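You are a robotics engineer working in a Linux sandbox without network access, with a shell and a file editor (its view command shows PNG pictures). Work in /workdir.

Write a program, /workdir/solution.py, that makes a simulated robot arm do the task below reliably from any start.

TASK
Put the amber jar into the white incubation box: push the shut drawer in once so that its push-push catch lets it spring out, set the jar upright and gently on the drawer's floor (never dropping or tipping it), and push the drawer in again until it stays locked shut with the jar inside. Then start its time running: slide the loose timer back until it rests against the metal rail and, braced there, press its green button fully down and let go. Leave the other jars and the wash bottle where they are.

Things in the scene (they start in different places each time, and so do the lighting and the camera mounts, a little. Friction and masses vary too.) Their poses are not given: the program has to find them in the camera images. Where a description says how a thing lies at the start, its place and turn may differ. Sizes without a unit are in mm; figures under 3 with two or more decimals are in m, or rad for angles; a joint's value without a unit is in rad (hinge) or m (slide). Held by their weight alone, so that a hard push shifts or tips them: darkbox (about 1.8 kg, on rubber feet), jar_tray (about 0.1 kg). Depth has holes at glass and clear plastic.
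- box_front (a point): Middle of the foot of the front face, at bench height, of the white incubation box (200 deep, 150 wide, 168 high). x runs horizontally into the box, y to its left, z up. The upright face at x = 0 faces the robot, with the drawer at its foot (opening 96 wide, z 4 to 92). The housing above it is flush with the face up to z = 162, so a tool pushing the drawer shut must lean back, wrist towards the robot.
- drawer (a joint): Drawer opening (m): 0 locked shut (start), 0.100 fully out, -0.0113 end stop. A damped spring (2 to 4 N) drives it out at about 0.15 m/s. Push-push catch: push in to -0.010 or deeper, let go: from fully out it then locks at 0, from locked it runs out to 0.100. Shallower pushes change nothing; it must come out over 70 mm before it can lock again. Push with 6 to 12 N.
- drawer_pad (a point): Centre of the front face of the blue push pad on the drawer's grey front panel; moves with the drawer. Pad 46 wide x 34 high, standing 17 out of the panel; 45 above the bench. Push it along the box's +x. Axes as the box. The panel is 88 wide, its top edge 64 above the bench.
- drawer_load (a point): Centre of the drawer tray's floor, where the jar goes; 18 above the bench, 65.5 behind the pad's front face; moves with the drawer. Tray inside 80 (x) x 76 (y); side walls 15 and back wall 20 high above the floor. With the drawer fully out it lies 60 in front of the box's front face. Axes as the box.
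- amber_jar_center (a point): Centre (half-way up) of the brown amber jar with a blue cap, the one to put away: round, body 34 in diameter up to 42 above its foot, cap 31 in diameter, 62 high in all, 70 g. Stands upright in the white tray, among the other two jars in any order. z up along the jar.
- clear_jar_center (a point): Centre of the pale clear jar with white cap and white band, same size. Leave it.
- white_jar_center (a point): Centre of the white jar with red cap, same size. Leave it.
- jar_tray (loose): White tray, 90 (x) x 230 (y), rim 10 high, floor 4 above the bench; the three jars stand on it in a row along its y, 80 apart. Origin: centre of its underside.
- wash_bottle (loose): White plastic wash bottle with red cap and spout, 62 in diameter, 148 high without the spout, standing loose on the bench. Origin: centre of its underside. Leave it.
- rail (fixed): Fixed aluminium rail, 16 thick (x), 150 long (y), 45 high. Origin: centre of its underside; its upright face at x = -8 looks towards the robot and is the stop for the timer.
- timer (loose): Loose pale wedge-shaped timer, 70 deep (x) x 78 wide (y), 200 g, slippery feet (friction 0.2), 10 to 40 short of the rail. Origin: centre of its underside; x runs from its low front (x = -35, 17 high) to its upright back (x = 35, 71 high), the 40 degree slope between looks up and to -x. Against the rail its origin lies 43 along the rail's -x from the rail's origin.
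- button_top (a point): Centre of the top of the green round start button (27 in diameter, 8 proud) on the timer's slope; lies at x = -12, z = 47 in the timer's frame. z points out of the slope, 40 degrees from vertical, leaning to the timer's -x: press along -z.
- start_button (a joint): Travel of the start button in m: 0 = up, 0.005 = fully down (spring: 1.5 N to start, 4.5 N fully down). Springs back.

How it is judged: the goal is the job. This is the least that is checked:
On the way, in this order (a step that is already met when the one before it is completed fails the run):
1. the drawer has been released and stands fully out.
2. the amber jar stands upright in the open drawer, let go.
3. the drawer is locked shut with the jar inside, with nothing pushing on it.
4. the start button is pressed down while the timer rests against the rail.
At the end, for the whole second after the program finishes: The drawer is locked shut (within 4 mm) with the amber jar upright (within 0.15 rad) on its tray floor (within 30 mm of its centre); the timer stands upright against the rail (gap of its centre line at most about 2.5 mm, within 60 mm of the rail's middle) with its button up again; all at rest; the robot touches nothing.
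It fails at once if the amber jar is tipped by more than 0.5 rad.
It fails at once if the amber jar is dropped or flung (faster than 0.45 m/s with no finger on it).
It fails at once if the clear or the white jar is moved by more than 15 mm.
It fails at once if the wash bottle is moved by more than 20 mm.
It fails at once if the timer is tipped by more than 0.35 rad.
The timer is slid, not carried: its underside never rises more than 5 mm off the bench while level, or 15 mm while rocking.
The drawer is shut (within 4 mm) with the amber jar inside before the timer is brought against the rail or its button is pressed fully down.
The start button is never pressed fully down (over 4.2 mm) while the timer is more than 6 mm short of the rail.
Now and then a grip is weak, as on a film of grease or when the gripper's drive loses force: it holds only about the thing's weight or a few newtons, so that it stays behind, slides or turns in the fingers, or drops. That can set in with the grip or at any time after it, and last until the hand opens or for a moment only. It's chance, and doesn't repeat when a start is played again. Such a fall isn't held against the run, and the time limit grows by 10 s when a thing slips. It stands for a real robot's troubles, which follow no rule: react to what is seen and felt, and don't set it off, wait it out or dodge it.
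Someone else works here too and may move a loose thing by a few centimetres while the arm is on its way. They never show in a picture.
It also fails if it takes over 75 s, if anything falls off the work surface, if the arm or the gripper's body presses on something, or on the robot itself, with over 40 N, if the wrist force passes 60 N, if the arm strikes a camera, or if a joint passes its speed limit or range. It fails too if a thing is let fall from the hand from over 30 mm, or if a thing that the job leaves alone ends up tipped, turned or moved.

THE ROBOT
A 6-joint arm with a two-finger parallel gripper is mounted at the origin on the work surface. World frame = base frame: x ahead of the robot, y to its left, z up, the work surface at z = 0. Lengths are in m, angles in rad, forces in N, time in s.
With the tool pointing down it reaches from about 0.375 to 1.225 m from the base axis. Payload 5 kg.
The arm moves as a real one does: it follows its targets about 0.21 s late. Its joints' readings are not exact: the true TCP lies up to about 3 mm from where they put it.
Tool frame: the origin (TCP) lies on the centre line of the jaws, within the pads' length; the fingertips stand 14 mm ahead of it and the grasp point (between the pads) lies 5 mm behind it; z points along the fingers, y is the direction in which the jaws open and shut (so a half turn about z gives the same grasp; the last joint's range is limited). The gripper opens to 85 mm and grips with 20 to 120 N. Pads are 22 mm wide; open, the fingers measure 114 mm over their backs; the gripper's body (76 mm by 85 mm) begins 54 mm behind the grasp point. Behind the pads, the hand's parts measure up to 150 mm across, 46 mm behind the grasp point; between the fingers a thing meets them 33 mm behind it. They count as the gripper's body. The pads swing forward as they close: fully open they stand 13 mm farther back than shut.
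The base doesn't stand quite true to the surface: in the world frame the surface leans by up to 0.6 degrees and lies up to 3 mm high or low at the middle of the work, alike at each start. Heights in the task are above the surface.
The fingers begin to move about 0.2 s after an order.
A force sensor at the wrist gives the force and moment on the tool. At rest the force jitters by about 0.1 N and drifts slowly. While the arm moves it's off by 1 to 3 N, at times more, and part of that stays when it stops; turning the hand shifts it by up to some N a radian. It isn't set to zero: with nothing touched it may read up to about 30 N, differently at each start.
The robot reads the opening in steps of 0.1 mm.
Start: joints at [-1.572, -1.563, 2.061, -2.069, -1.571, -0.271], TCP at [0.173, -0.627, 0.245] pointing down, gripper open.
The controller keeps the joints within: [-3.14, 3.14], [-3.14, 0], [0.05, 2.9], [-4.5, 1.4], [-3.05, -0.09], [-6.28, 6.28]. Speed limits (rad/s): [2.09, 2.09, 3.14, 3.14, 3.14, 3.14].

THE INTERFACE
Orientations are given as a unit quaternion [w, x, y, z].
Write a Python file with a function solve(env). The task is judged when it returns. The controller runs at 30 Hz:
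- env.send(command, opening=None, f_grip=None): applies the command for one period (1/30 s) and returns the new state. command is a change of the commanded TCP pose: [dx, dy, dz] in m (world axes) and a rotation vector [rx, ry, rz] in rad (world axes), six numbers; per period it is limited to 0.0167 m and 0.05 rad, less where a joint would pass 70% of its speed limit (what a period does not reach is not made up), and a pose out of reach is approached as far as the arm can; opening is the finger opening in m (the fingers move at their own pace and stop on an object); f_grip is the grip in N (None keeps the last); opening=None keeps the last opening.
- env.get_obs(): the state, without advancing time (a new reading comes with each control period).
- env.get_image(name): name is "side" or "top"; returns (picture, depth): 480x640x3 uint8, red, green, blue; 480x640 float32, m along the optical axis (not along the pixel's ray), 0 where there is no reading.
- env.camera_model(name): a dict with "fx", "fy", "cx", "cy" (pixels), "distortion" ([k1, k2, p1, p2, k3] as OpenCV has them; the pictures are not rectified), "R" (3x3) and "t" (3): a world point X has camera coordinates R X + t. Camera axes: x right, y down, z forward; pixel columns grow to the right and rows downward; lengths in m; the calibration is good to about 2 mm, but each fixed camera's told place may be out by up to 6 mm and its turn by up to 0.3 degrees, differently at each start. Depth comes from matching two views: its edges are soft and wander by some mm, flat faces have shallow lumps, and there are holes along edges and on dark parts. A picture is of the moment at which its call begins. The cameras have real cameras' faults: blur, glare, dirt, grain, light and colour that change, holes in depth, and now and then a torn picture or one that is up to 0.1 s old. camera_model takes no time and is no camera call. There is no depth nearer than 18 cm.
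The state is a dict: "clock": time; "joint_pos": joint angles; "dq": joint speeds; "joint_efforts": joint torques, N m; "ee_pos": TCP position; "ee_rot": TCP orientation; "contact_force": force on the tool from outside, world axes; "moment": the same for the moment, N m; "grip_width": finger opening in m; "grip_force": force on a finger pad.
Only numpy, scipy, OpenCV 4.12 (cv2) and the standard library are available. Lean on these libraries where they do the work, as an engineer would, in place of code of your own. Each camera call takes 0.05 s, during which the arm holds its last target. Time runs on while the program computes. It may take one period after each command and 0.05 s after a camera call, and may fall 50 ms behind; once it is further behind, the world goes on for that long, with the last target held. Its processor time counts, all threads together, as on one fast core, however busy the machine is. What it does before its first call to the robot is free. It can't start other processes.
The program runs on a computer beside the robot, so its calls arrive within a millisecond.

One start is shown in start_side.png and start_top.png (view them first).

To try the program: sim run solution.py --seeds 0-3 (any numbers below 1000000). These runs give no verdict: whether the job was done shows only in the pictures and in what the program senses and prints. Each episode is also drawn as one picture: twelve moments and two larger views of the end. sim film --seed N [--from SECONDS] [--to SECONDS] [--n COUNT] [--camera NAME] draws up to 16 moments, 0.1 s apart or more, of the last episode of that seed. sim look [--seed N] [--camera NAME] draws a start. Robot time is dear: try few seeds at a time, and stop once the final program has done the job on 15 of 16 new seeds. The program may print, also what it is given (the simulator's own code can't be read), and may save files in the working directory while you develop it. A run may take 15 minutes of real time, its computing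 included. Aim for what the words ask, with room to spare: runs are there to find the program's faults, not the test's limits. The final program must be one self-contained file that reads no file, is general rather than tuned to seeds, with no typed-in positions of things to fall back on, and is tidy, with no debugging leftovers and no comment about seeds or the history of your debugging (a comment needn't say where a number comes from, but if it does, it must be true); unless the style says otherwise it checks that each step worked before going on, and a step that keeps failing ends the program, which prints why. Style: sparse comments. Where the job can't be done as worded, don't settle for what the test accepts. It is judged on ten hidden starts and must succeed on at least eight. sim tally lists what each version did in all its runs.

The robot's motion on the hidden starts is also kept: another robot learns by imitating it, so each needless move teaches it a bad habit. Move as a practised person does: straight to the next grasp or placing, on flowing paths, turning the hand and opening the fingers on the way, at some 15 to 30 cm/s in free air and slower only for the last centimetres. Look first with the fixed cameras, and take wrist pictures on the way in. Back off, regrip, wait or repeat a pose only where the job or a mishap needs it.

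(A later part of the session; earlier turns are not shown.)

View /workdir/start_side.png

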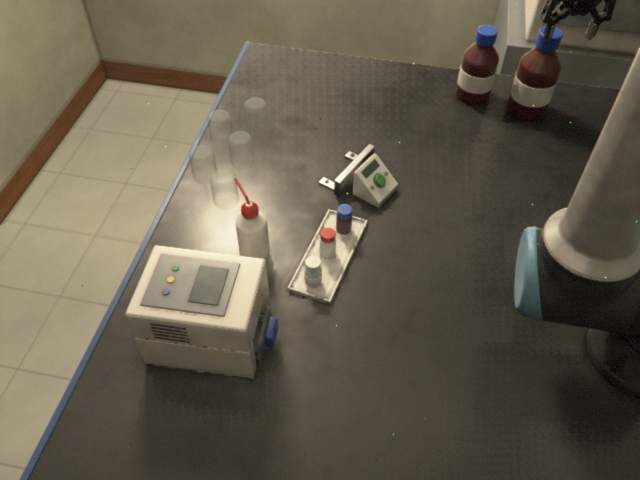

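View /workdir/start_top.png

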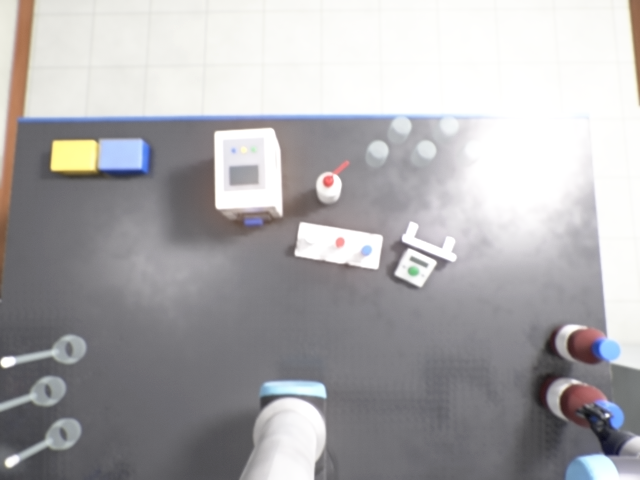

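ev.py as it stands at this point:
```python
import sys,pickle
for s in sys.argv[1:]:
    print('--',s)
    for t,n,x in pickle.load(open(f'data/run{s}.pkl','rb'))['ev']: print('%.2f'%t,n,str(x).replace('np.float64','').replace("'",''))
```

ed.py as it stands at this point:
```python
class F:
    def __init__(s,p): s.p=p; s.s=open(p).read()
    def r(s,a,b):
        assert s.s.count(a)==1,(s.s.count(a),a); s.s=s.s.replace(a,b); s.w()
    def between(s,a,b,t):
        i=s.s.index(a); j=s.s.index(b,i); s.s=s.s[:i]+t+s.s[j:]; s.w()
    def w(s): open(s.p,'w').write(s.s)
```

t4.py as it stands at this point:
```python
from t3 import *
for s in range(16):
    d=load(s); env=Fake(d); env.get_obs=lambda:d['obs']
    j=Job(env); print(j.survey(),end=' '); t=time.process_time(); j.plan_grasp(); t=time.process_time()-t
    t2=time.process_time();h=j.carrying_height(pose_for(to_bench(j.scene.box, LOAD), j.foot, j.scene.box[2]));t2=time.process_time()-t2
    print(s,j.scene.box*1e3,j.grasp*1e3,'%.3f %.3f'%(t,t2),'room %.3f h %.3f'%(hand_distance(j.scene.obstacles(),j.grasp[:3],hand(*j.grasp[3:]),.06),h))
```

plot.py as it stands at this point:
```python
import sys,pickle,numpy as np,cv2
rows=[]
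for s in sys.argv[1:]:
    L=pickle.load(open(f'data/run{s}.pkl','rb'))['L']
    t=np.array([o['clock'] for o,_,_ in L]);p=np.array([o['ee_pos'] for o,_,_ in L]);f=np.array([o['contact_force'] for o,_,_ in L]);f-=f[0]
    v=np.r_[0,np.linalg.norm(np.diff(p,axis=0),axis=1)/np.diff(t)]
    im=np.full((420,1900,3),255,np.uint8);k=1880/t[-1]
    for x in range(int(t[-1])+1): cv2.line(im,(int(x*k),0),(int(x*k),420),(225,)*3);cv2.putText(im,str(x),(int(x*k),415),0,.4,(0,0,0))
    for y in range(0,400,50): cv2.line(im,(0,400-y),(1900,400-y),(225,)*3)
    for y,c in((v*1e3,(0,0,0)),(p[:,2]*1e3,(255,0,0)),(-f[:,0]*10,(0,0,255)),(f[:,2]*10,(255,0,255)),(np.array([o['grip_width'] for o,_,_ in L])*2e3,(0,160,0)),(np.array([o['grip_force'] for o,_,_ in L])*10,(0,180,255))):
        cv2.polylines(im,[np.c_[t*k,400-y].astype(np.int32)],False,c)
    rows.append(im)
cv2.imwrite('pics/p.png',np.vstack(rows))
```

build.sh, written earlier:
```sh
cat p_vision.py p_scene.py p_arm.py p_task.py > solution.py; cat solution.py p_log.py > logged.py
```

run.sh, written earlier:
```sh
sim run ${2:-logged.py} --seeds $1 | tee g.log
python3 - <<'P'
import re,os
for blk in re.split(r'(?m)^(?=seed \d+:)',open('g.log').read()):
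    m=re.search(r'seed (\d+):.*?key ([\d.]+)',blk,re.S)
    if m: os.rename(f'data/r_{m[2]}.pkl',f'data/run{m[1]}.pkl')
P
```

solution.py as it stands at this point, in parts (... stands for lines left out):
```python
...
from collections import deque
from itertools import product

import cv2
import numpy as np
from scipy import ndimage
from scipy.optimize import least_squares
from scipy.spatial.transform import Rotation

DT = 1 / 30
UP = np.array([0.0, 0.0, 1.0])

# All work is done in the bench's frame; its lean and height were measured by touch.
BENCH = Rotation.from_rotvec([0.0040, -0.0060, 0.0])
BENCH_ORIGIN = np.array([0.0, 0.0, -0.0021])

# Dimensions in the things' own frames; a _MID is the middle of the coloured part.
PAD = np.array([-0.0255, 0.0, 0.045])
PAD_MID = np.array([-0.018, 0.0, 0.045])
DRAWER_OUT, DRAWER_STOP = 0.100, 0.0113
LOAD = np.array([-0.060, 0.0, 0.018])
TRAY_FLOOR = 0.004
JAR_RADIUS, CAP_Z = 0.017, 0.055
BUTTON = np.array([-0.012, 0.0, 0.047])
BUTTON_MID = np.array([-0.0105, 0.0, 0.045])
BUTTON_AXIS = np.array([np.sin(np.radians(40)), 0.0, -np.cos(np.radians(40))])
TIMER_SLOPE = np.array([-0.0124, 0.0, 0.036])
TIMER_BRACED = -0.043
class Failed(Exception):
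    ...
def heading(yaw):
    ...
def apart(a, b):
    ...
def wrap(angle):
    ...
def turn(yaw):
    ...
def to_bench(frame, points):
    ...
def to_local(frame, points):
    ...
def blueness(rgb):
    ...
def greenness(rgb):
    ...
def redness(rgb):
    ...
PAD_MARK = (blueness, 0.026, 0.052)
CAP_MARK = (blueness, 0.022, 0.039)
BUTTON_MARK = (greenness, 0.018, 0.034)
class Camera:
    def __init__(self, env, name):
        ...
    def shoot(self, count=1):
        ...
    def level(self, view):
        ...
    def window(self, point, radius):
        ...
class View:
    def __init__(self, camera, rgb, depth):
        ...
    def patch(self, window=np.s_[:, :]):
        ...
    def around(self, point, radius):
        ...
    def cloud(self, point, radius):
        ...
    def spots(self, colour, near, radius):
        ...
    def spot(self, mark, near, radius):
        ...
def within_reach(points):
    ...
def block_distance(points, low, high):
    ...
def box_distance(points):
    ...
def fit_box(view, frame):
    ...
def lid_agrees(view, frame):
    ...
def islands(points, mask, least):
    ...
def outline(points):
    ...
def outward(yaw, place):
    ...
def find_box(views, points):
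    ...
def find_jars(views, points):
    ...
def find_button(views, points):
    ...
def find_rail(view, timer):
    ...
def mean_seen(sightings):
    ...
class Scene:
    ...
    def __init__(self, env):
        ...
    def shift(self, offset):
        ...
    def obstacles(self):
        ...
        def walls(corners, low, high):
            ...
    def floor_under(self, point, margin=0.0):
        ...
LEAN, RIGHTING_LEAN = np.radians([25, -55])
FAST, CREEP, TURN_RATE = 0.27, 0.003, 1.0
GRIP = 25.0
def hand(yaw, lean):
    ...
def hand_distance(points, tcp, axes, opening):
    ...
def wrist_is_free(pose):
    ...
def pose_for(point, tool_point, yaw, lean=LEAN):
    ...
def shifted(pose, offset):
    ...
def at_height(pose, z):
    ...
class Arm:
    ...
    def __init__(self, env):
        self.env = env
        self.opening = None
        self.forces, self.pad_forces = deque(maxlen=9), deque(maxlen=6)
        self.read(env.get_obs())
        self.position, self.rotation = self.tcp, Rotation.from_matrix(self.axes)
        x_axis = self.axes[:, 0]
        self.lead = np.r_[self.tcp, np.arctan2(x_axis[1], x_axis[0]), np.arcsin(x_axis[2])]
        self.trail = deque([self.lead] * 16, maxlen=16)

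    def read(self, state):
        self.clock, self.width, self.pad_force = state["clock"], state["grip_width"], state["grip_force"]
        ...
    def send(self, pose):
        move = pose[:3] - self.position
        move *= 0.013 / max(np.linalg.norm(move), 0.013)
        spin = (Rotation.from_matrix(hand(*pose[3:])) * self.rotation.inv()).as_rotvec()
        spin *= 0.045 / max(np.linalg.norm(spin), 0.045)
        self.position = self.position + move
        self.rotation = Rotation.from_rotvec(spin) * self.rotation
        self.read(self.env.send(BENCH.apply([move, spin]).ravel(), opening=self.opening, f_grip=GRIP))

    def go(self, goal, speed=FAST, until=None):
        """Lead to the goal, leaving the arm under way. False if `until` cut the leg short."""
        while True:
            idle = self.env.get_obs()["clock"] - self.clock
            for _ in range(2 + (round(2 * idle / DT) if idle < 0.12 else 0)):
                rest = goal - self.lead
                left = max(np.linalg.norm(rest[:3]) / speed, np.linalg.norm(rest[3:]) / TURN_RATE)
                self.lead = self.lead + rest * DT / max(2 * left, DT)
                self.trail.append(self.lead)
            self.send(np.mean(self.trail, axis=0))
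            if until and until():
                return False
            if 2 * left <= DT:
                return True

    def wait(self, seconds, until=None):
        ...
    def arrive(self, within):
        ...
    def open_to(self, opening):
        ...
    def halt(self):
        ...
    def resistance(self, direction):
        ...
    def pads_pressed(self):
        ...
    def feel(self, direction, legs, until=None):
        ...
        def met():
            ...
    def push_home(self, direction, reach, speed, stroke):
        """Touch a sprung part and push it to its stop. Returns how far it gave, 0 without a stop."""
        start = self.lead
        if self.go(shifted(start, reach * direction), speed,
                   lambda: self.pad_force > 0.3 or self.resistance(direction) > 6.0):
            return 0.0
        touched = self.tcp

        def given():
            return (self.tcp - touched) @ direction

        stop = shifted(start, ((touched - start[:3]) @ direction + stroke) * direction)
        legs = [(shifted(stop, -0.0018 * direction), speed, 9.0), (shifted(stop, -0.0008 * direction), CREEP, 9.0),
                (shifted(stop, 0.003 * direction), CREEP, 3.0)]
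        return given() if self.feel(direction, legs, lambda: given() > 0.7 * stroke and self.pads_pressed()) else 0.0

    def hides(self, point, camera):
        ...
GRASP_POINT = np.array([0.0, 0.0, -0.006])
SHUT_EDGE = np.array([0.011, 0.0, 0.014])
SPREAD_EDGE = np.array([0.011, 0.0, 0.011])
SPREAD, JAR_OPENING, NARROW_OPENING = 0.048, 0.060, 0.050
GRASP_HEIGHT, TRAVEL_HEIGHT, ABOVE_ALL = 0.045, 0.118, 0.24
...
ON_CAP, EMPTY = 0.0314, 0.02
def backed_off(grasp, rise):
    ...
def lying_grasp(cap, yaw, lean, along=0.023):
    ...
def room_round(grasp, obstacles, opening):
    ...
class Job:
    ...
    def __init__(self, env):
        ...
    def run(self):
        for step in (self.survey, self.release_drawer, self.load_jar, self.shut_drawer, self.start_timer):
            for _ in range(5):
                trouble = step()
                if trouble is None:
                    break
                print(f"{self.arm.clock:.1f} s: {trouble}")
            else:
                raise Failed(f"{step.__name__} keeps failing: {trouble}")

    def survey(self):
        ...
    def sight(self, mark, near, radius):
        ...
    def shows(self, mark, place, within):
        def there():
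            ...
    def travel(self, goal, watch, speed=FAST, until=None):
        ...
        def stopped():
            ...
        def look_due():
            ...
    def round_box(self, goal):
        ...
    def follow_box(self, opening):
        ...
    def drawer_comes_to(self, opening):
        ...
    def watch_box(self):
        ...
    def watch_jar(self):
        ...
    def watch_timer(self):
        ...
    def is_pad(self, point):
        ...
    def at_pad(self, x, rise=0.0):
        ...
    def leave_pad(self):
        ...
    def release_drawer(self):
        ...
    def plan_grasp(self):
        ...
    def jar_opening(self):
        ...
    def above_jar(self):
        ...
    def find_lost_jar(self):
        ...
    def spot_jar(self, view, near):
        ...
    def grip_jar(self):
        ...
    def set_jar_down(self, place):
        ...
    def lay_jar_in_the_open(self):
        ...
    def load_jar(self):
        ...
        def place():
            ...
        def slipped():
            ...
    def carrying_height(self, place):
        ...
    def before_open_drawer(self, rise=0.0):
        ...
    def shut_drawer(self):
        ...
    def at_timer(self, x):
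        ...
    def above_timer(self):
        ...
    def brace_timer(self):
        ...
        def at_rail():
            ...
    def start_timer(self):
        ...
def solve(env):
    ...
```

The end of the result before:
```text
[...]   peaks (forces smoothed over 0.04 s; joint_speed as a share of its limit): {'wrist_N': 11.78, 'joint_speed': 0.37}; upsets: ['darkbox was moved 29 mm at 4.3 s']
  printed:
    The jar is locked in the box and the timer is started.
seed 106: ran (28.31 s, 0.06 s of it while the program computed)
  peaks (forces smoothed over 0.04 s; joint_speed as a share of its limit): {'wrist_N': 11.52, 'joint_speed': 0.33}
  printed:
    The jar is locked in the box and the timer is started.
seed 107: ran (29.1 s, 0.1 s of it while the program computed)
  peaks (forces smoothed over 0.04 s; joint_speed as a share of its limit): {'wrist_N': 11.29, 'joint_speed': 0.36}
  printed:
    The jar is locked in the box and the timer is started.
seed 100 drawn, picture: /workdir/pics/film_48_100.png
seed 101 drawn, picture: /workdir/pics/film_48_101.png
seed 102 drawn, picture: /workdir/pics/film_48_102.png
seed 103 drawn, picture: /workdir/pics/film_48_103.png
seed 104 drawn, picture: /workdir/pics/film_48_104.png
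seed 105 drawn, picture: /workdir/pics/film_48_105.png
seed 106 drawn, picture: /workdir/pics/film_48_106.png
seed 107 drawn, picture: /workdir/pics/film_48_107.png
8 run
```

```bash
cd /workdir; sed 's/for _ in range(5):/for _ in range(1):/' logged.py > once.py; sh run.sh 103 once.py; python3 ev.py 103 | tail -32; python3 - <<'E'
import pickle,numpy as np,cv2
d=pickle.load(open('data/run103.pkl','rb'));L=d['L']
T=[e[0] for e in d['ev'] if e[1]=='push_home'][-1]
f0=[o for o,_,_ in L if o['clock']>T-3][0]['contact_force']
for o,_,_ in L[::2]:
    if T-5.5<o['clock']<T+.3: print('%.2f'%o['clock'],(o['ee_pos']*1e3).round(1),(o['contact_force']-f0).round(1),'%.1f %.2f'%(o['grip_width']*1e3,o['grip_force']))
E
```

View /workdir/pics/film_48_103.png

```text
seed 103: ran (31.82 s, 0.21 s of it while the program computed)
  peaks (forces smoothed over 0.04 s; joint_speed as a share of its limit): {'wrist_N': 10.19, 'joint_speed': 0.38}; upsets: ['darkbox was moved 18 mm at 3.7 s']
  printed:
    29.7 s: the button did not go fully down
    Stopped: start_timer keeps failing: the button did not go fully down
    key 0.068047
seed 103 drawn, picture: /workdir/pics/film_49_103.png
1 run
3.93 sight (pad, 0.06, (side, [-0.5, -16.2]), dist, 114)
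4.13 sight (pad, 0.06, (side, [0.1, -1.0]), dist, 89)
4.35 sight (pad, 0.06, (side, [-0.1, 1.8]), dist, 68)
4.57 sight (pad, 0.06, (top, [2.7, -1.1]), dist, 56)
6.90 feel (True, rel last goal, -2.7, F, (2.6))
6.90 push_home 12.6
0.00 shift [2.8, 0.3, 0.0]
6.90 plan_grasp ([575.8, -161.9, 43.6, 96.8, 436.3], [608.3, 180.4, 96.8], stop, np.True_)
8.13 sight (cap, 0.07, (side, [0.3, -1.7]), dist, 227)
8.35 sight (cap, 0.07, (side, [0.4, -1.9]), dist, 177)
8.57 sight (cap, 0.07, (side, [0.2, -2.1]), dist, 127)
8.65 shows (True, 0.007, (side, [1.1, -4.1]))
8.77 sight (cap, 0.07, (side, [0.6, -1.9]), dist, 91)
8.98 sight (cap, 0.07, (side, [0.5, -1.5]), dist, 67)
9.80 feel (False, rel last goal, -4.4, F, (0.3))
10.20 carrying_height 135.7
11.50 sight (pad, 0.06, (side, [1.1, -4.3]), dist, 242)
11.72 sight (pad, 0.06, (side, [1.0, -4.0]), dist, 195)
11.93 sight (pad, 0.06, (side, [1.1, -3.6]), dist, 151)
14.02 feel (True, rel last goal, -9.7, F, (4.8))
15.45 shows (True, 0.024, (side, [-1.2, 4.2]))
15.45 sight (pad, 0.06, (side, [1.6, -3.9]), dist, 65)
18.38 feel (True, rel last goal, -1.7, F, (3.3))
19.88 sight (btn, 0.09, (top, [4.0, 2.2]), dist, 248)
20.10 sight (btn, 0.09, (top, [2.8, 2.9]), dist, 199)
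20.32 sight (btn, 0.09, (top, [2.1, 2.3]), dist, 150)
20.40 shows (True, 0.007, (side, [0.9, -1.6]))
20.52 sight (btn, 0.09, (top, [2.6, 2.7]), dist, 113)
20.73 sight (btn, 0.09, (top, [2.1, 2.2]), dist, 86)
23.58 feel (True, rel last goal, -9.3, F, (8.2))
28.25 feel (False, rel last goal, -3.3, F, (0.5))
28.25 push_home 0.0
22.82 [ 456.6 -258.9   44.6] [-0.5  0.5  0.9] 48.0 0.70
22.88 [ 457.1 -259.3   44.6] [-0.3  0.4  1. ] 48.0 0.70
22.95 [ 457.5 -259.6   44.6] [-0.4  0.3  1.1] 48.0 0.70
23.02 [ 457.9 -259.9   44.6] [-0.4  0.7  1. ] 48.0 0.70
23.08 [ 458.3 -260.2   44.6] [-0.3  0.7  0.8] 48.0 0.70
23.15 [ 458.8 -260.5   44.6] [-0.4  0.6  0.7] 48.0 0.70
23.22 [ 459.2 -260.8   44.6] [-0.4  0.6  0.8] 48.0 0.70
23.28 [ 459.6 -261.2   44.6] [-0.5  0.3  0.8] 48.0 0.70
23.35 [ 460.1 -261.5   44.6] [-0.4  0.4  0.9] 48.0 0.69
23.42 [ 460.5 -261.8   44.6] [-0.5  0.2  0.8] 48.0 0.69
23.48 [ 460.9 -262.1   44.6] [-0.3  0.3  0.9] 48.0 0.69
23.55 [ 461.3 -262.4   44.5] [-4.8  2.5  3.4] 48.0 3.23
23.62 [ 461.3 -262.5   44.6] [-5.1  2.7  0.4] 48.0 2.87
23.68 [ 461.1 -262.4   46.1] [ 0.3  0.2 -0.5] 48.0 0.00
23.75 [ 460.8 -262.3   47.5] [ 0.3  0.2 -0.8] 48.0 0.00
23.82 [ 460.4 -262.    49.3] [-0.   0.1 -0.8] 48.0 0.00
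23.88 [ 459.8 -261.5   51.9] [ 0.  -0.2 -1.1] 48.0 0.00
23.95 [ 458.9 -260.9   55.3] [ 0.3 -0.1 -0.5] 48.0 0.00
24.02 [ 458.1 -260.2   58.9] [ 0.2 -0.3 -0.3] 48.0 0.00
24.08 [ 457.3 -259.7   62. ] [0.6 0.3 0.1] 48.0 0.00
24.15 [ 456.8 -259.2   64.3] [ 0.5 -0.2 -0.2] 44.4 0.00
24.22 [ 456.4 -259.    65.7] [ 0.1  0.2 -0.3] 34.7 0.00
24.28 [ 456.2 -258.8   66.4] [-0.2  0.1 -0.6] 24.7 0.00
24.35 [ 456.1 -258.7   66.9] [ 0.2 -0.1 -0.7] 14.8 0.00
24.42 [ 456.  -258.7   67.1] [ 0.1 -0.  -0.6] 4.7 0.00
24.48 [ 456.  -258.6   67.2] [-0.1 -0.1 -0.6] 0.1 0.00
24.55 [ 456.  -258.6   67.3] [ 0.   0.  -0.6] 0.0 0.00
24.62 [ 456.  -258.6   67.2] [ 0.1 -0.1 -0.7] 0.0 0.00
24.68 [ 456.1 -258.7   67.1] [ 0.3 -0.1 -0.4] 0.0 0.00
24.75 [ 456.3 -258.9   66.8] [ 0.1  0.2 -0.4] 0.0 0.00
24.82 [ 456.5 -259.    66.5] [ 0.   0.1 -0.4] 0.0 0.00
24.88 [ 456.8 -259.2   66.1] [-0.1  0.2 -0.3] 0.0 0.00
24.95 [ 457.1 -259.4   65.7] [ 0.3 -0.  -0.2] 0.0 0.00
25.02 [ 457.4 -259.7   65.2] [-0.1  0.  -0.3] 0.0 0.00
25.08 [ 457.7 -259.9   64.8] [ 0.1  0.1 -0.4] 0.0 0.00
25.15 [ 458.  -260.1   64.3] [ 0.1  0.2 -0.2] 0.0 0.00
25.22 [ 458.3 -260.3   63.9] [-0.   0.1 -0.2] 0.0 0.00
25.28 [ 458.6 -260.6   63.4] [0. 0. 0.] 0.0 0.00
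25.35 [ 458.9 -260.8   62.9] [ 0.3 -0.2 -0.1] 0.0 0.00
25.42 [ 459.2 -261.    62.5] [ 0.2  0.1 -0.1] 0.0 0.00
25.48 [ 459.5 -261.2   62. ] [ 0.2 -0.1 -0. ] 0.0 0.00
25.55 [ 459.9 -261.5   61.6] [ 0.4  0.2 -0.3] 0.0 0.00
25.62 [ 460.2 -261.7   61.1] [ 0.2  0.4 -0.1] 0.0 0.00
25.68 [ 460.5 -261.9   60.7] [ 0.2 -0.1 -0.5] 0.0 0.00
25.75 [ 460.8 -262.1   60.2] [ 0.4  0.2 -0.2] 0.0 0.00
25.82 [ 461.1 -262.4   59.7] [0.2 0.1 0. ] 0.0 0.00
25.88 [ 461.4 -262.6   59.3] [ 0.2  0.  -0.1] 0.0 0.00
25.95 [ 461.7 -262.8   58.8] [-0.7  0.9  0.9] 0.0 0.73
26.02 [ 462.  -263.1   58.4] [-0.8  0.9  1.2] 0.0 0.90
26.08 [ 462.3 -263.3   58. ] [-1.   0.9  1.6] 0.0 1.05
26.15 [ 462.6 -263.5   57.6] [-1.   1.1  1.9] 0.0 1.17
26.22 [ 462.7 -263.6   57.4] [-0.9  0.8  2. ] 0.0 1.24
26.28 [ 462.7 -263.6   57.4] [-0.8  0.8  1.9] -0.0 1.25
26.35 [ 462.6 -263.5   57.6] [-0.7  0.7  1.7] 0.0 1.19
26.42 [ 462.4 -263.4   57.8] [-0.9  0.4  1.8] 0.0 1.09
26.48 [ 462.3 -263.3   58.1] [-0.9  0.2  1.5] 0.0 0.99
26.55 [ 462.2 -263.2   58.3] [-0.7  0.1  1.4] 0.0 0.92
26.62 [ 462.1 -263.1   58.4] [-0.7 -0.   1.4] 0.0 0.88
26.68 [ 462.1 -263.1   58.4] [-0.9  0.1  1.2] 0.0 0.88
26.75 [ 462.1 -263.1   58.3] [-0.9  0.1  1.4] 0.0 0.90
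26.82 [ 462.2 -263.2   58.2] [-0.8  0.1  1.6] 0.0 0.94
26.88 [ 462.3 -263.2   58.1] [-0.7  0.5  1.4] -0.0 0.98
26.95 [ 462.4 -263.3   58. ] [-0.6  0.6  1.4] -0.0 1.03
27.02 [ 462.4 -263.3   57.9] [-0.9  0.8  1.7] -0.0 1.08
27.08 [ 462.5 -263.4   57.7] [-0.7  0.9  1.6] -0.0 1.13
27.15 [ 462.6 -263.5   57.6] [-0.6  1.   1.7] -0.0 1.19
27.22 [ 462.7 -263.6   57.4] [-0.7  0.9  1.8] -0.0 1.25
27.28 [ 462.8 -263.6   57.3] [-0.9  1.1  1.9] -0.0 1.30
27.35 [ 462.9 -263.7   57.1] [-0.6  1.1  1.9] -0.0 1.36
27.42 [ 463.  -263.8   57. ] [-0.8  1.1  2. ] -0.0 1.42
27.48 [ 463.2 -263.9   56.8] [-0.9  1.3  2.2] -0.0 1.48
27.55 [ 463.3 -263.9   56.7] [-1.2  1.3  2.1] -0.0 1.54
27.62 [ 463.4 -264.    56.5] [-1.3  1.4  2.1] -0.0 1.59
27.68 [ 463.5 -264.1   56.4] [-1.2  1.2  2.3] -0.0 1.65
27.75 [ 463.6 -264.2   56.2] [-1.3  1.1  2.4] -0.0 1.71
27.82 [ 463.7 -264.2   56.1] [-1.   1.3  2.5] -0.0 1.77
27.88 [ 463.8 -264.3   55.9] [-1.3  1.4  2.6] -0.0 1.83
27.95 [ 463.9 -264.4   55.8] [-1.4  1.4  2.6] -0.0 1.89
28.02 [ 464.  -264.5   55.6] [-1.3  1.5  2.9] -0.0 1.94
28.08 [ 464.1 -264.5   55.5] [-1.5  1.5  2.9] -0.0 2.00
28.15 [ 464.2 -264.6   55.4] [-1.4  1.6  3. ] -0.0 2.04
28.22 [ 464.2 -264.6   55.3] [-1.5  1.6  3.1] -0.0 2.08
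28.28 [ 464.3 -264.7   55.2] [-1.3  1.7  3.3] -0.0 2.10
28.35 [ 464.2 -264.7   55.3] [-1.   1.3  3. ] -0.0 2.08
28.42 [ 463.8 -264.4   55.9] [-0.9  1.3  1.9] -0.0 1.82
28.48 [ 462.5 -263.5   57.7] [0.5 0.8 0.9] -0.0 1.09
```

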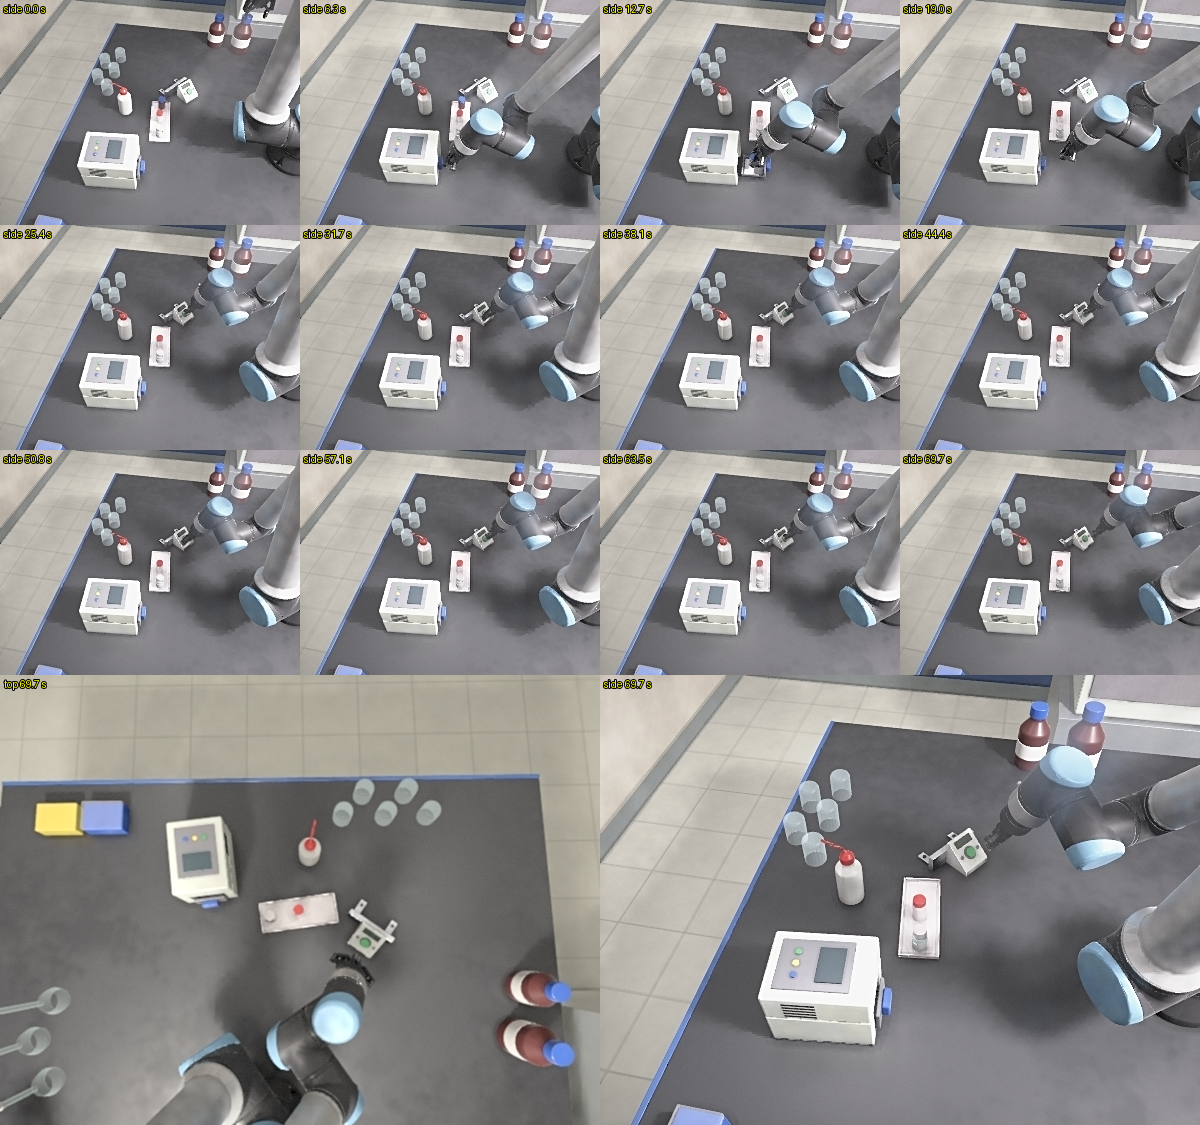

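```bash
cd /workdir; python3 - <<'E'
import pickle,numpy as np
from scipy.signal import lfilter
np.set_printoptions(precision=3,suppress=True,linewidth=200)
for s in (103,5,9,13,14):
    L=pickle.load(open(f'data/run{s}.pkl','rb'))['L']
    q=np.array([o['joint_pos'] for o,_,_ in L]);p=np.array([o['ee_pos'] for o,_,_ in L]);c=np.array([0.17324,-0.6265,0.24534])+np.cumsum([x[1][:3] for x in L],0)
    i=q[:,2].argmax();print(s,q.min(0),q.max(0),'at',L[i][0]['clock'],p[i],np.hypot(*p[i][:2]),'end err',(c-p)[-1]*1e3)
    if s==103:
        for o,_,_ in L[::4]:
            if 20.3<o['clock']<23: print('%.2f'%o['clock'],o['joint_pos'],o['ee_pos'],np.hypot(*o['ee_pos'][:2]).round(3))
E
```

```text
103 [-1.573 -2.172  2.061 -3.259 -1.571 -0.824] [-0.017 -1.359  2.772 -2.069 -1.234 -0.104] at 21.15 [ 0.418 -0.231  0.058] 0.4776580960349581 end err [ 0.506 -0.118 -3.603]
20.52 [-0.878 -1.853  2.759 -2.894 -1.428 -0.295] [ 0.421 -0.173  0.119] 0.455
20.70 [-0.947 -1.813  2.753 -2.928 -1.424 -0.304] [ 0.413 -0.208  0.114] 0.462
20.88 [-0.97  -1.724  2.76  -3.023 -1.424 -0.305] [ 0.413 -0.223  0.094] 0.469
21.02 [-0.97  -1.639  2.768 -3.116 -1.425 -0.302] [ 0.415 -0.228  0.075] 0.474
21.15 [-0.967 -1.562  2.772 -3.196 -1.427 -0.298] [ 0.418 -0.231  0.058] 0.478
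21.28 [-0.963 -1.515  2.768 -3.24  -1.429 -0.294] [ 0.422 -0.233  0.049] 0.482
21.42 [-0.957 -1.491  2.759 -3.255 -1.431 -0.288] [ 0.427 -0.237  0.046] 0.488
21.55 [-0.951 -1.478  2.747 -3.259 -1.434 -0.283] [ 0.432 -0.241  0.045] 0.495
21.68 [-0.945 -1.467  2.735 -3.258 -1.436 -0.277] [ 0.437 -0.245  0.045] 0.501
21.82 [-0.939 -1.457  2.723 -3.256 -1.438 -0.272] [ 0.443 -0.249  0.045] 0.508
21.95 [-0.934 -1.449  2.712 -3.254 -1.44  -0.267] [ 0.447 -0.252  0.045] 0.514
22.08 [-0.931 -1.444  2.704 -3.252 -1.442 -0.265] [ 0.451 -0.255  0.045] 0.518
22.22 [-0.929 -1.441  2.7   -3.251 -1.442 -0.263] [ 0.452 -0.256  0.045] 0.52
22.35 [-0.928 -1.439  2.698 -3.25  -1.443 -0.262] [ 0.454 -0.257  0.045] 0.521
22.48 [-0.927 -1.438  2.696 -3.25  -1.443 -0.261] [ 0.454 -0.257  0.045] 0.522
22.62 [-0.926 -1.436  2.693 -3.249 -1.444 -0.26 ] [ 0.455 -0.258  0.045] 0.523
22.75 [-0.926 -1.435  2.691 -3.249 -1.444 -0.259] [ 0.456 -0.259  0.045] 0.524
22.88 [-0.925 -1.433  2.689 -3.248 -1.444 -0.259] [ 0.457 -0.259  0.045] 0.525
5 [-1.573 -2.065  2.061 -3.23  -1.578 -0.621] [-0.017 -1.313  2.752 -2.069 -1.299  0.025] at 8.8417 [ 0.466 -0.075  0.098] 0.4715608589617173 end err [-0.577  0.371  0.177]
9 [-1.573 -2.069  2.061 -3.231 -1.571 -0.913] [-0.029 -1.328  2.738 -2.069 -1.21  -0.095] at 15.7667 [0.467 0.152 0.067] 0.4914351051769103 end err [-0.79   0.465 -0.129]
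13 [-1.573 -2.135  2.061 -3.277 -1.654 -0.416] [ 0.148 -1.322  2.759 -2.069 -1.388  0.189] at 8.4667 [0.466 0.064 0.093] 0.4702050611407592 end err [-0.681  0.397  0.337]
14 [-1.572 -2.041  2.061 -3.49  -2.527 -2.546] [ 0.335 -1.089  2.685 -1.663 -1.166 -0.154] at 29.5917 [0.428 0.035 0.047] 0.42896445866245475 end err [-0.17   0.233  0.875]
```

```bash
cd /workdir; cat > t7.py <<'E'
import pickle,numpy as np
from scipy.optimize import least_squares
def data(s):
    L=pickle.load(open(f'data/run{s}.pkl','rb'))['L']
    return np.array([o['clock'] for o,_,_ in L]),np.array([o['ee_pos'] for o,_,_ in L]),np.array([0.17324,-0.6265,0.24534])+np.cumsum([x[1][:3] for x in L],0)
def sim(D,k):
    t,p,c=D; y=np.tile(p[0],(len(k),1)); out=[]; lag=[]
    for i in range(len(t)):
        n=2 if i==0 else round((t[i]-t[i-1])*60)
        for u in [c[max(i-1,0)]]*(n-2)+[c[i]]*2:
            for j in range(len(k)): y[j]+=k[j]*(u-y[j]); u=y[j]
        out.append(p[i]-y[-1]); lag.append(np.linalg.norm(c[i]-y[-1]))
    return np.array(out),np.array(lag)
D=[data(s) for s in(5,9,6)]
k=least_squares(lambda k:np.concatenate([sim(d,k)[0].ravel() for d in D])*1e3,[.15,.25,.3]).x;print(k)
for s in (2,4,5,6,7,8,9,10,11,13,14,15,103):
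    e,l=sim(data(s),k);e=np.linalg.norm(e,axis=1);print(s,'max %.1f slow %.2f excess %.2f'%(e.max()*1e3,e[l<.004].max()*1e3,(e-.1*l).max()*1e3))
E
python3 t7.py
```

```text
[0.19553643 0.19553647 0.19554165]
2 max 2.1 slow 0.55 excess 0.39
4 max 2.0 slow 0.55 excess 0.48
5 max 2.0 slow 1.13 excess 0.75
6 max 2.1 slow 0.56 excess 0.49
7 max 2.1 slow 0.54 excess 0.43
8 max 2.0 slow 0.55 excess 0.66
9 max 2.9 slow 1.68 excess 1.29
10 max 2.0 slow 0.55 excess 0.32
11 max 3.0 slow 1.70 excess 1.35
13 max 2.6 slow 1.15 excess 0.76
14 max 3.6 slow 2.97 excess 2.65
15 max 3.2 slow 0.76 excess 1.90
103 max 4.8 slow 4.15 excess 3.87
```

```bash
cd /workdir; python3 - <<'E'
from ed import F
f=F('p_arm.py')
f.r('''maxlen=16)
''','''maxlen=16)
        self.lag = np.tile(self.tcp, (3, 1))
        self.owed_ticks = 0
''')
f.r('''        self.position = self.position + move
''','''        held, since = self.position, self.clock
        self.position = held + move
''')
f.r('''f_grip=GRIP))
''','''f_grip=GRIP))
        self.reconcile([held] * (round((self.clock - since) / TICK) - 2) + [self.position] * 2)

    def reconcile(self, targets):
        """Compare the arm with a model of its lag, to make up what the controller's limits cut off."""
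        for target in targets:
            for stage in self.lag:
                stage += 0.1955 * (target - stage)
                target = stage
        lost = self.tcp - self.lag[-1]
        if np.linalg.norm(lost) > 0.0008 + 0.1 * np.linalg.norm(self.position - self.lag[-1]):
            self.position = self.position + lost
            self.lag += lost
''')
f.between("            for _ in range(2 + (round","            self.send(np.mean",'''            if idle < 0.12:
                self.owed_ticks = min(self.owed_ticks + round(idle / TICK), 6)
            extra = min(self.owed_ticks, 1)
            self.owed_ticks -= extra
            for _ in range(2 + extra):
                rest = goal - self.lead
                left = max(np.linalg.norm(rest[:3]) / speed, np.linalg.norm(rest[3:]) / TURN_RATE)
                self.lead = self.lead + rest * TICK / max(left, TICK)
                self.trail.append(self.lead)
''')
f.r("if 2 * left <= DT:","if left <= TICK:")
f.r("(shifted(stop, 0.003 * direction), CREEP, 3.0)","(shifted(stop, 0.004 * direction), CREEP, 3.0)")
f=F('p_vision.py'); f.r("DT = 1 / 30\n","TICK = 1 / 60  # half a control period\n")
E
sh build.sh; grep -n "DT\b" solution.py; python3 t4.py | head -1 && sh run.sh 103; python3 ev.py 103 | grep -v sight; python3 plot.py 103
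```

View /workdir/pics/p.png

```text
None 0 [ 629.3  163.5 -122.7] [ 659.6 -173.    43.6 -122.7  436.3] 0.013 0.004 room 0.014 h 0.139
seed 103: ran (28.45 s, 0.2 s of it while the program computed)
  peaks (forces smoothed over 0.04 s; joint_speed as a share of its limit): {'wrist_N': 10.42, 'joint_speed': 0.37}; upsets: ['darkbox was moved 18 mm at 3.7 s']
  printed:
    The jar is locked in the box and the timer is started.
    key 0.068047
seed 103 drawn, picture: /workdir/pics/film_50_103.png
1 run
-- 103
6.75 feel (True, rel last goal, -3.8, F, (3.8))
6.75 push_home 12.5
0.00 shift [2.6, 0.3, 0.0]
6.75 plan_grasp ([575.6, -161.9, 43.6, 96.8, 436.3], [608.4, 179.5, 96.8], stop, np.True_)
8.50 shows (True, 0.007, (side, [0.8, -3.0]))
9.65 feel (False, rel last goal, -3.9, F, (0.2))
10.05 carrying_height 135.7
13.87 feel (True, rel last goal, -9.6, F, (6.6))
15.30 shows (True, 0.024, (side, [-1.1, 4.4]))
18.13 feel (True, rel last goal, -1.7, F, (3.3))
20.15 shows (True, 0.007, (side, [0.5, -0.9]))
22.70 feel (True, rel last goal, -13.5, F, (6.9))
25.90 feel (True, rel last goal, -3.8, F, (3.7))
25.90 push_home 5.2
26.90 shows (True, 0.012, (side, [1.2, 2.2]))
```

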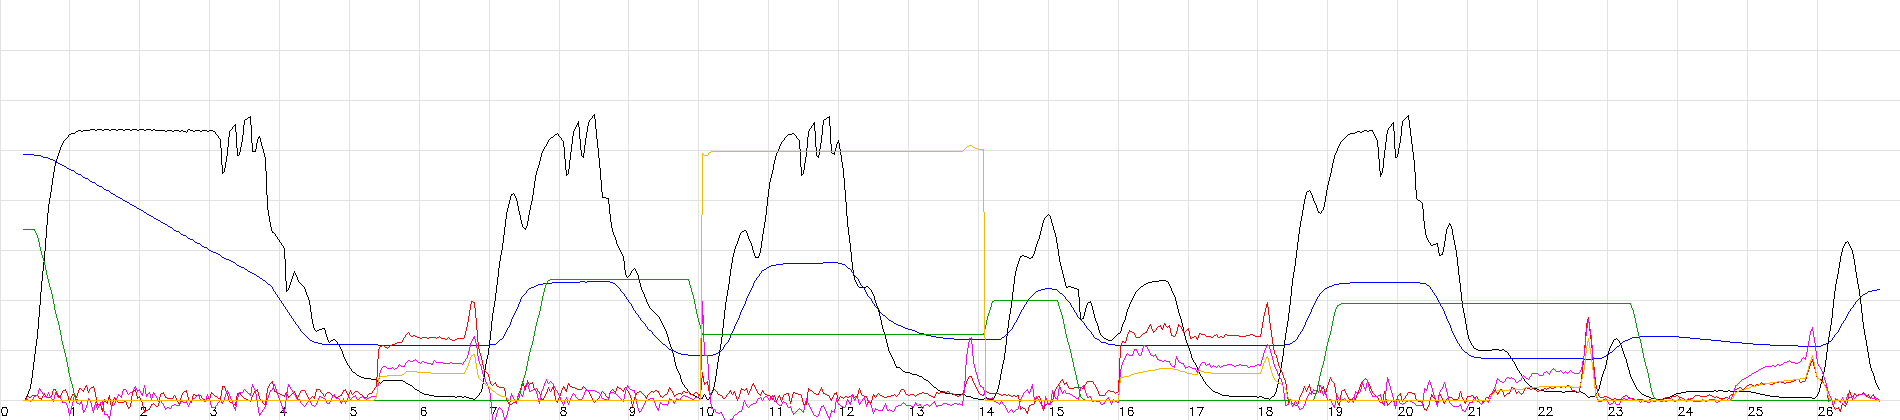

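```bash
cd /workdir; md5sum solution.py; sim run solution.py --seeds 200-207 | tee f2.log; if [ $(grep -c "timer is started" f2.log) -eq 8 ]; then sim run solution.py --seeds 208-215 | tee f3.log; fi
```

```text
1e17e2391ecab1de286a77140254f2ae  solution.py
seed 200: ran (30.2 s, 0.05 s of it while the program computed)
  peaks (forces smoothed over 0.04 s; joint_speed as a share of its limit): {'wrist_N': 11.21, 'joint_speed': 0.39}
  printed:
    The jar is locked in the box and the timer is started.
seed 201: ran (27.03 s)
  peaks (forces smoothed over 0.04 s; joint_speed as a share of its limit): {'wrist_N': 11.06, 'joint_speed': 0.36}
  printed:
    The jar is locked in the box and the timer is started.
seed 202: ran (27.62 s, 0.11 s of it while the program computed)
  peaks (forces smoothed over 0.04 s; joint_speed as a share of its limit): {'wrist_N': 10.91, 'joint_speed': 0.37}
  printed:
    The jar is locked in the box and the timer is started.
seed 203: ran (29.25 s, 0.05 s of it while the program computed)
  peaks (forces smoothed over 0.04 s; joint_speed as a share of its limit): {'wrist_N': 10.7, 'joint_speed': 0.38}; upsets: ['darkbox was moved 23 mm at 4.6 s']
  printed:
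    The jar is locked in the box and the timer is started.
seed 204: ran (29.38 s)
  peaks (forces smoothed over 0.04 s; joint_speed as a share of its limit): {'wrist_N': 10.61, 'joint_speed': 0.38}
  printed:
    The jar is locked in the box and the timer is started.
seed 205: ran (27.22 s)
  peaks (forces smoothed over 0.04 s; joint_speed as a share of its limit): {'wrist_N': 10.33, 'joint_speed': 0.35}; upsets: ['darkbox was moved 21 mm at 3.9 s']
  printed:
    The jar is locked in the box and the timer is started.
seed 206: ran (29.45 s)
  peaks (forces smoothed over 0.04 s; joint_speed as a share of its limit): {'wrist_N': 14.12, 'joint_speed': 0.37}; upsets: ['darkbox was moved 22 mm at 4.3 s']
  printed:
    The jar is locked in the box and the timer is started.
seed 207: ran (30.34 s, 0.06 s of it while the program computed)
  peaks (forces smoothed over 0.04 s; joint_speed as a share of its limit): {'wrist_N': 10.64, 'joint_speed': 0.38}; upsets: ['darkbox was moved 16 mm at 3.8 s']
  printed:
    The jar is locked in the box and the timer is started.
seed 200 drawn, picture: /workdir/pics/film_58_200.png
seed 201 drawn, picture: /workdir/pics/film_58_201.png
seed 202 drawn, picture: /workdir/pics/film_58_202.png
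seed 203 drawn, picture: /workdir/pics/film_58_203.png
seed 204 drawn, picture: /workdir/pics/film_58_204.png
seed 205 drawn, picture: /workdir/pics/film_58_205.png
seed 206 drawn, picture: /workdir/pics/film_58_206.png
seed 207 drawn, picture: /workdir/pics/film_58_207.png
8 run
seed 208: ran (28.0 s, 0.05 s of it while the program computed)
  peaks (forces smoothed over 0.04 s; joint_speed as a share of its limit): {'wrist_N': 11.62, 'joint_speed': 0.32}
  printed:
    The jar is locked in the box and the timer is started.
seed 209: ran (28.77 s)
  peaks (forces smoothed over 0.04 s; joint_speed as a share of its limit): {'wrist_N': 11.02, 'joint_speed': 0.48}
  printed:
    The jar is locked in the box and the timer is started.
seed 210: ran (28.6 s)
  peaks (forces smoothed over 0.04 s; joint_speed as a share of its limit): {'wrist_N': 13.7, 'joint_speed': 0.32}; upsets: ['darkbox was moved 23 mm at 4.5 s']
  printed:
    0.5 s: the rail was not found
    The jar is locked in the box and the timer is started.
seed 211: ran (27.87 s, 0.05 s of it while the program computed)
  peaks (forces smoothed over 0.04 s; joint_speed as a share of its limit): {'wrist_N': 14.09, 'joint_speed': 0.33}; upsets: ['darkbox was moved 22 mm at 4.0 s']
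  printed:
    The jar is locked in the box and the timer is started.
seed 212: ran (29.42 s)
  peaks (forces smoothed over 0.04 s; joint_speed as a share of its limit): {'wrist_N': 11.33, 'joint_speed': 0.36}
  printed:
    The jar is locked in the box and the timer is started.
seed 213: ran (29.77 s)
  peaks (forces smoothed over 0.04 s; joint_speed as a share of its limit): {'wrist_N': 10.41, 'joint_speed': 0.37}
  printed:
    The jar is locked in the box and the timer is started.
seed 214: ran (27.85 s)
  peaks (forces smoothed over 0.04 s; joint_speed as a share of its limit): {'wrist_N': 9.05, 'joint_speed': 0.33}; upsets: ['darkbox was moved 24 mm at 3.8 s']
  printed:
    The jar is locked in the box and the timer is started.
seed 215: ran (27.53 s, 0.05 s of it while the program computed)
  peaks (forces smoothed over 0.04 s; joint_speed as a share of its limit): {'wrist_N': 11.52, 'joint_speed': 0.34}; upsets: ['darkbox was moved 25 mm at 3.6 s']
  printed:
    The jar is locked in the box and the timer is started.
seed 208 drawn, picture: /workdir/pics/film_66_208.png
seed 209 drawn, picture: /workdir/pics/film_66_209.png
seed 210 drawn, picture: /workdir/pics/film_66_210.png
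seed 211 drawn, picture: /workdir/pics/film_66_211.png
seed 212 drawn, picture: /workdir/pics/film_66_212.png
seed 213 drawn, picture: /workdir/pics/film_66_213.png
seed 214 drawn, picture: /workdir/pics/film_66_214.png
seed 215 drawn, picture: /workdir/pics/film_66_215.png
8 run
```

```bash
cd /workdir; python3 - <<'E'
import cv2,glob,numpy as np
I=[]
for s in range(200,216):
    im=cv2.imread(glob.glob(f'pics/film_*_{s}.png')[0])[785:1005,130:460]
    I.append(cv2.putText(cv2.resize(im,None,fx=1.5,fy=1.5,interpolation=cv2.INTER_CUBIC),str(s),(5,320),0,.7,(0,255,255),2))
cv2.imwrite('pics/ends.png',np.vstack([np.hstack(I[i:i+4]) for i in range(0,16,4)]))
E
sim tally; grep -n "#" solution.py; md5sum solution.py; wc -l solution.py
```

View /workdir/pics/ends.png

```text
versions 1-7: 24 runs
version 8, logged.py: 3 runs, on seeds 2,4-5; peak wrist force 12 N, highest fall 0 mm, largest shift of a thing to be left alone 0 mm
version 9, logged.py: 6 runs, on seeds 6-11; peak wrist force 12 N, highest fall 0 mm, largest shift of a thing to be left alone 0 mm
version 10, drop.py: 1 runs, on seeds 12; peak wrist force 11 N, highest fall 56 mm, largest shift of a thing to be left alone 0 mm
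version 11, drop.py: 1 runs, on seeds 12; peak wrist force 9 N, highest fall 0 mm, largest shift of a thing to be left alone 0 mm
version 12, drop.py: 1 runs, on seeds 12; peak wrist force 11 N, highest fall 77 mm, largest shift of a thing to be left alone 0 mm
version 13, drop.py: 1 runs, on seeds 12; peak wrist force 11 N, highest fall 35 mm, largest shift of a thing to be left alone 0 mm
version 14, drop.py: 1 runs, on seeds 13; peak wrist force 11 N, highest fall 0 mm, largest shift of a thing to be left alone 0 mm
version 15, drop.py: 2 runs, on seeds 14-15; peak wrist force 14 N, highest fall 35 mm, largest shift of a thing to be left alone 1 mm
version 16, solution.py: 8 runs, on seeds 100-107; peak wrist force 12 N, highest fall 0 mm, largest shift of a thing to be left alone 0 mm
version 17, once.py: 1 runs, on seeds 103; peak wrist force 10 N, highest fall 0 mm, largest shift of a thing to be left alone 0 mm
version 18, logged.py: 1 runs, on seeds 103; peak wrist force 10 N, highest fall 0 mm, largest shift of a thing to be left alone 0 mm
version 19, solution.py as it stands: 16 runs, on seeds 200-215; peak wrist force 14 N, highest fall 0 mm, largest shift of a thing to be left alone 0 mm
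11:TICK = 1 / 60  # half a control period
14:# All work is done in the bench's frame; its lean and height were measured by touch.
18:# Dimensions in the things' own frames; a _MID is the middle of the coloured part.
63:# ---------------------------------------------------------------- seeing
77:# A mark is a colour and the least and greatest apparent diameter of its unhidden blob.
346:# ---------------------------------------------------------------- moving
516:# ---------------------------------------------------------------- the job
518:# Points of the tool: between the pads, and the fingertips' leading edge when shut and when spread.
524:# Below these openings the fingers hold only the cap, or nothing.
684:        # Where the end stop is felt tells how far the cameras are off along the box.
916:        # The leaning fingertips meet the button with their edge, so aim that a little up the slope.
1e17e2391ecab1de286a77140254f2ae  solution.py
938 solution.py
```

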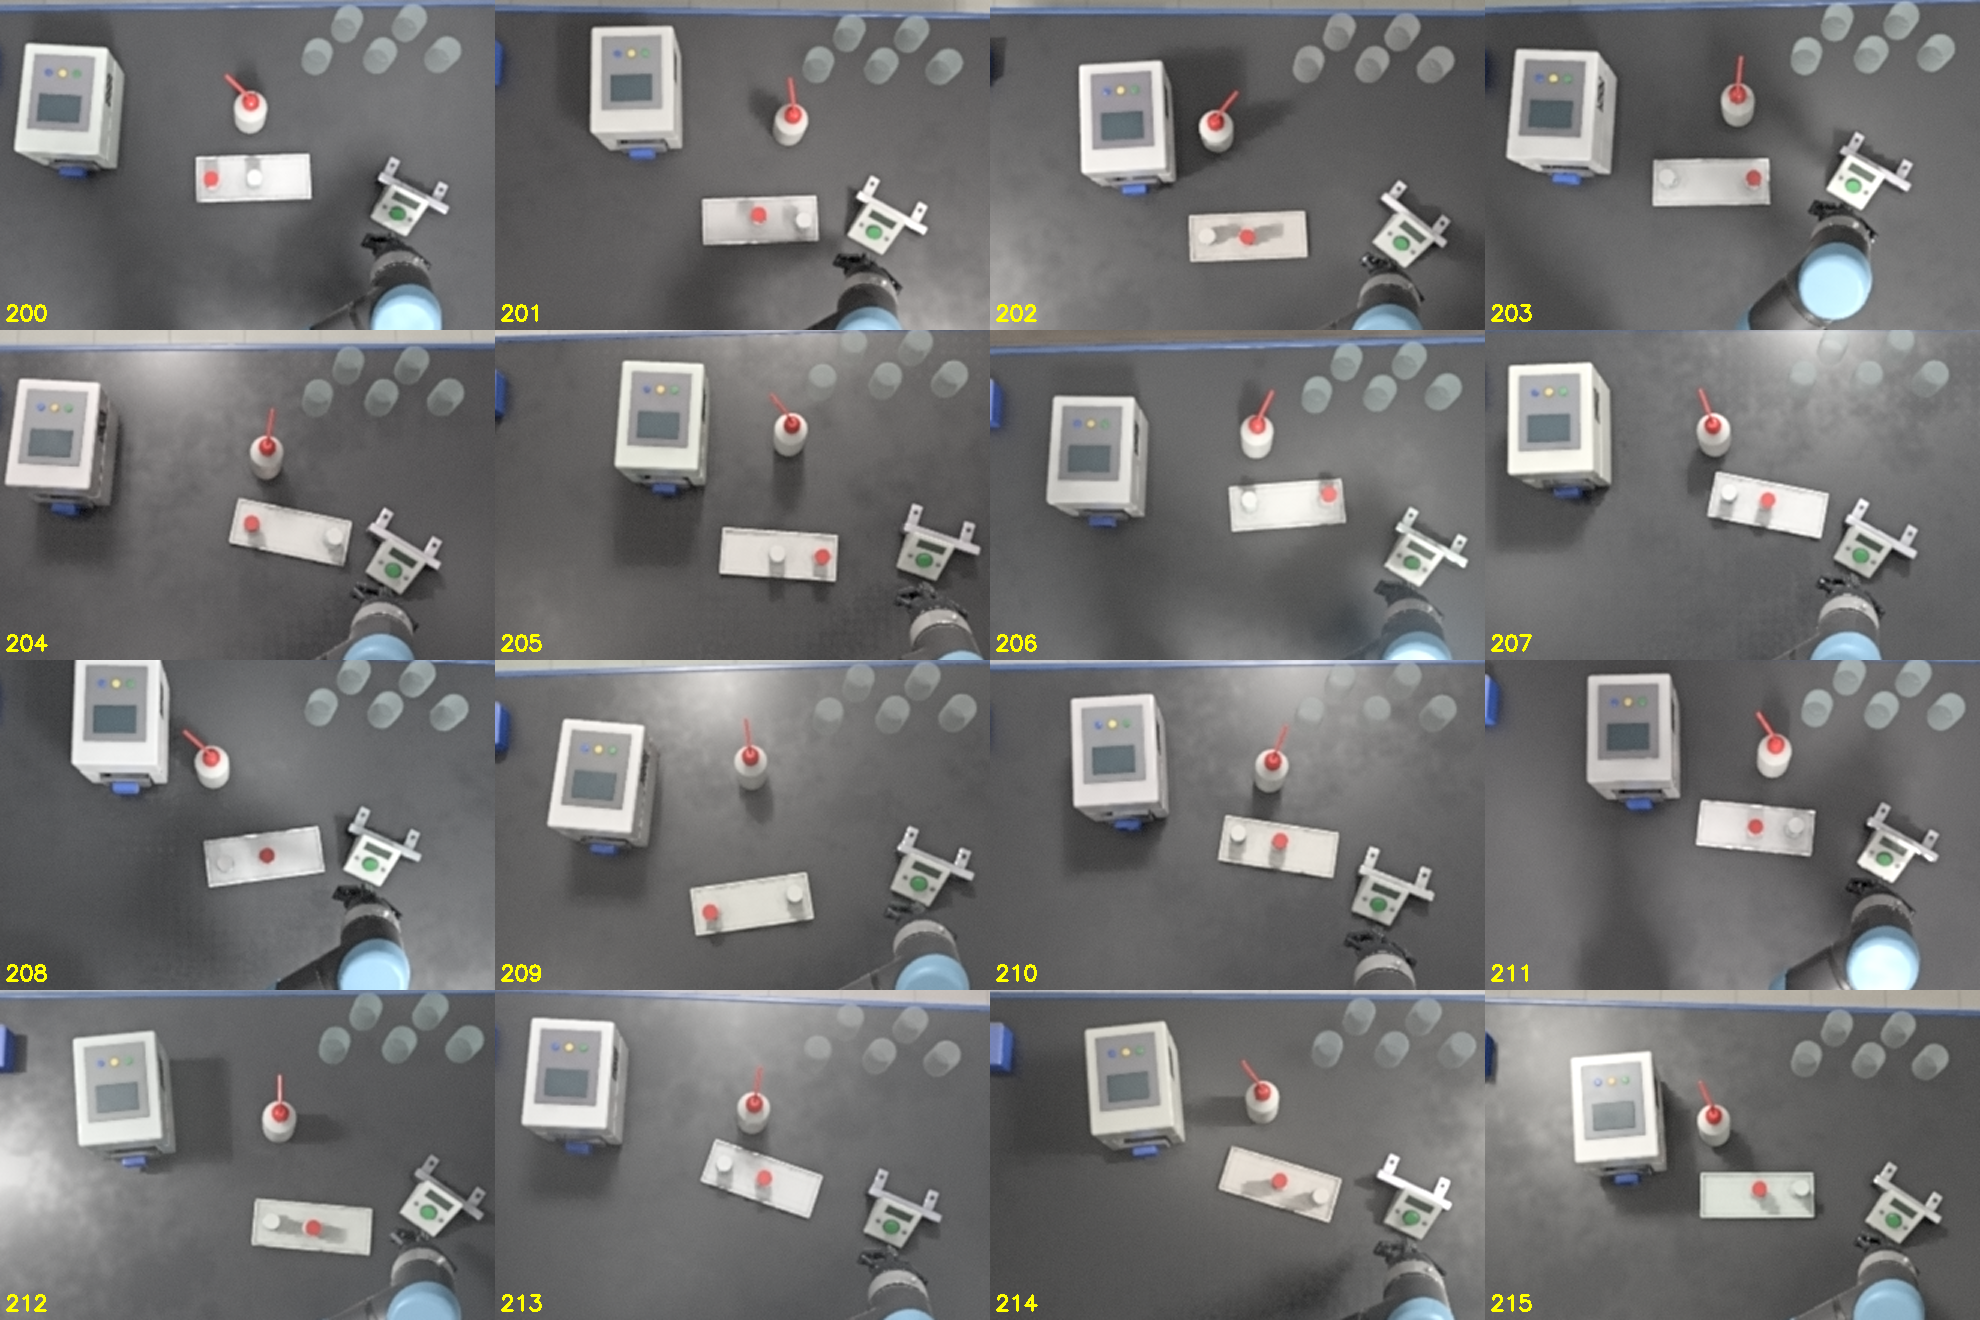

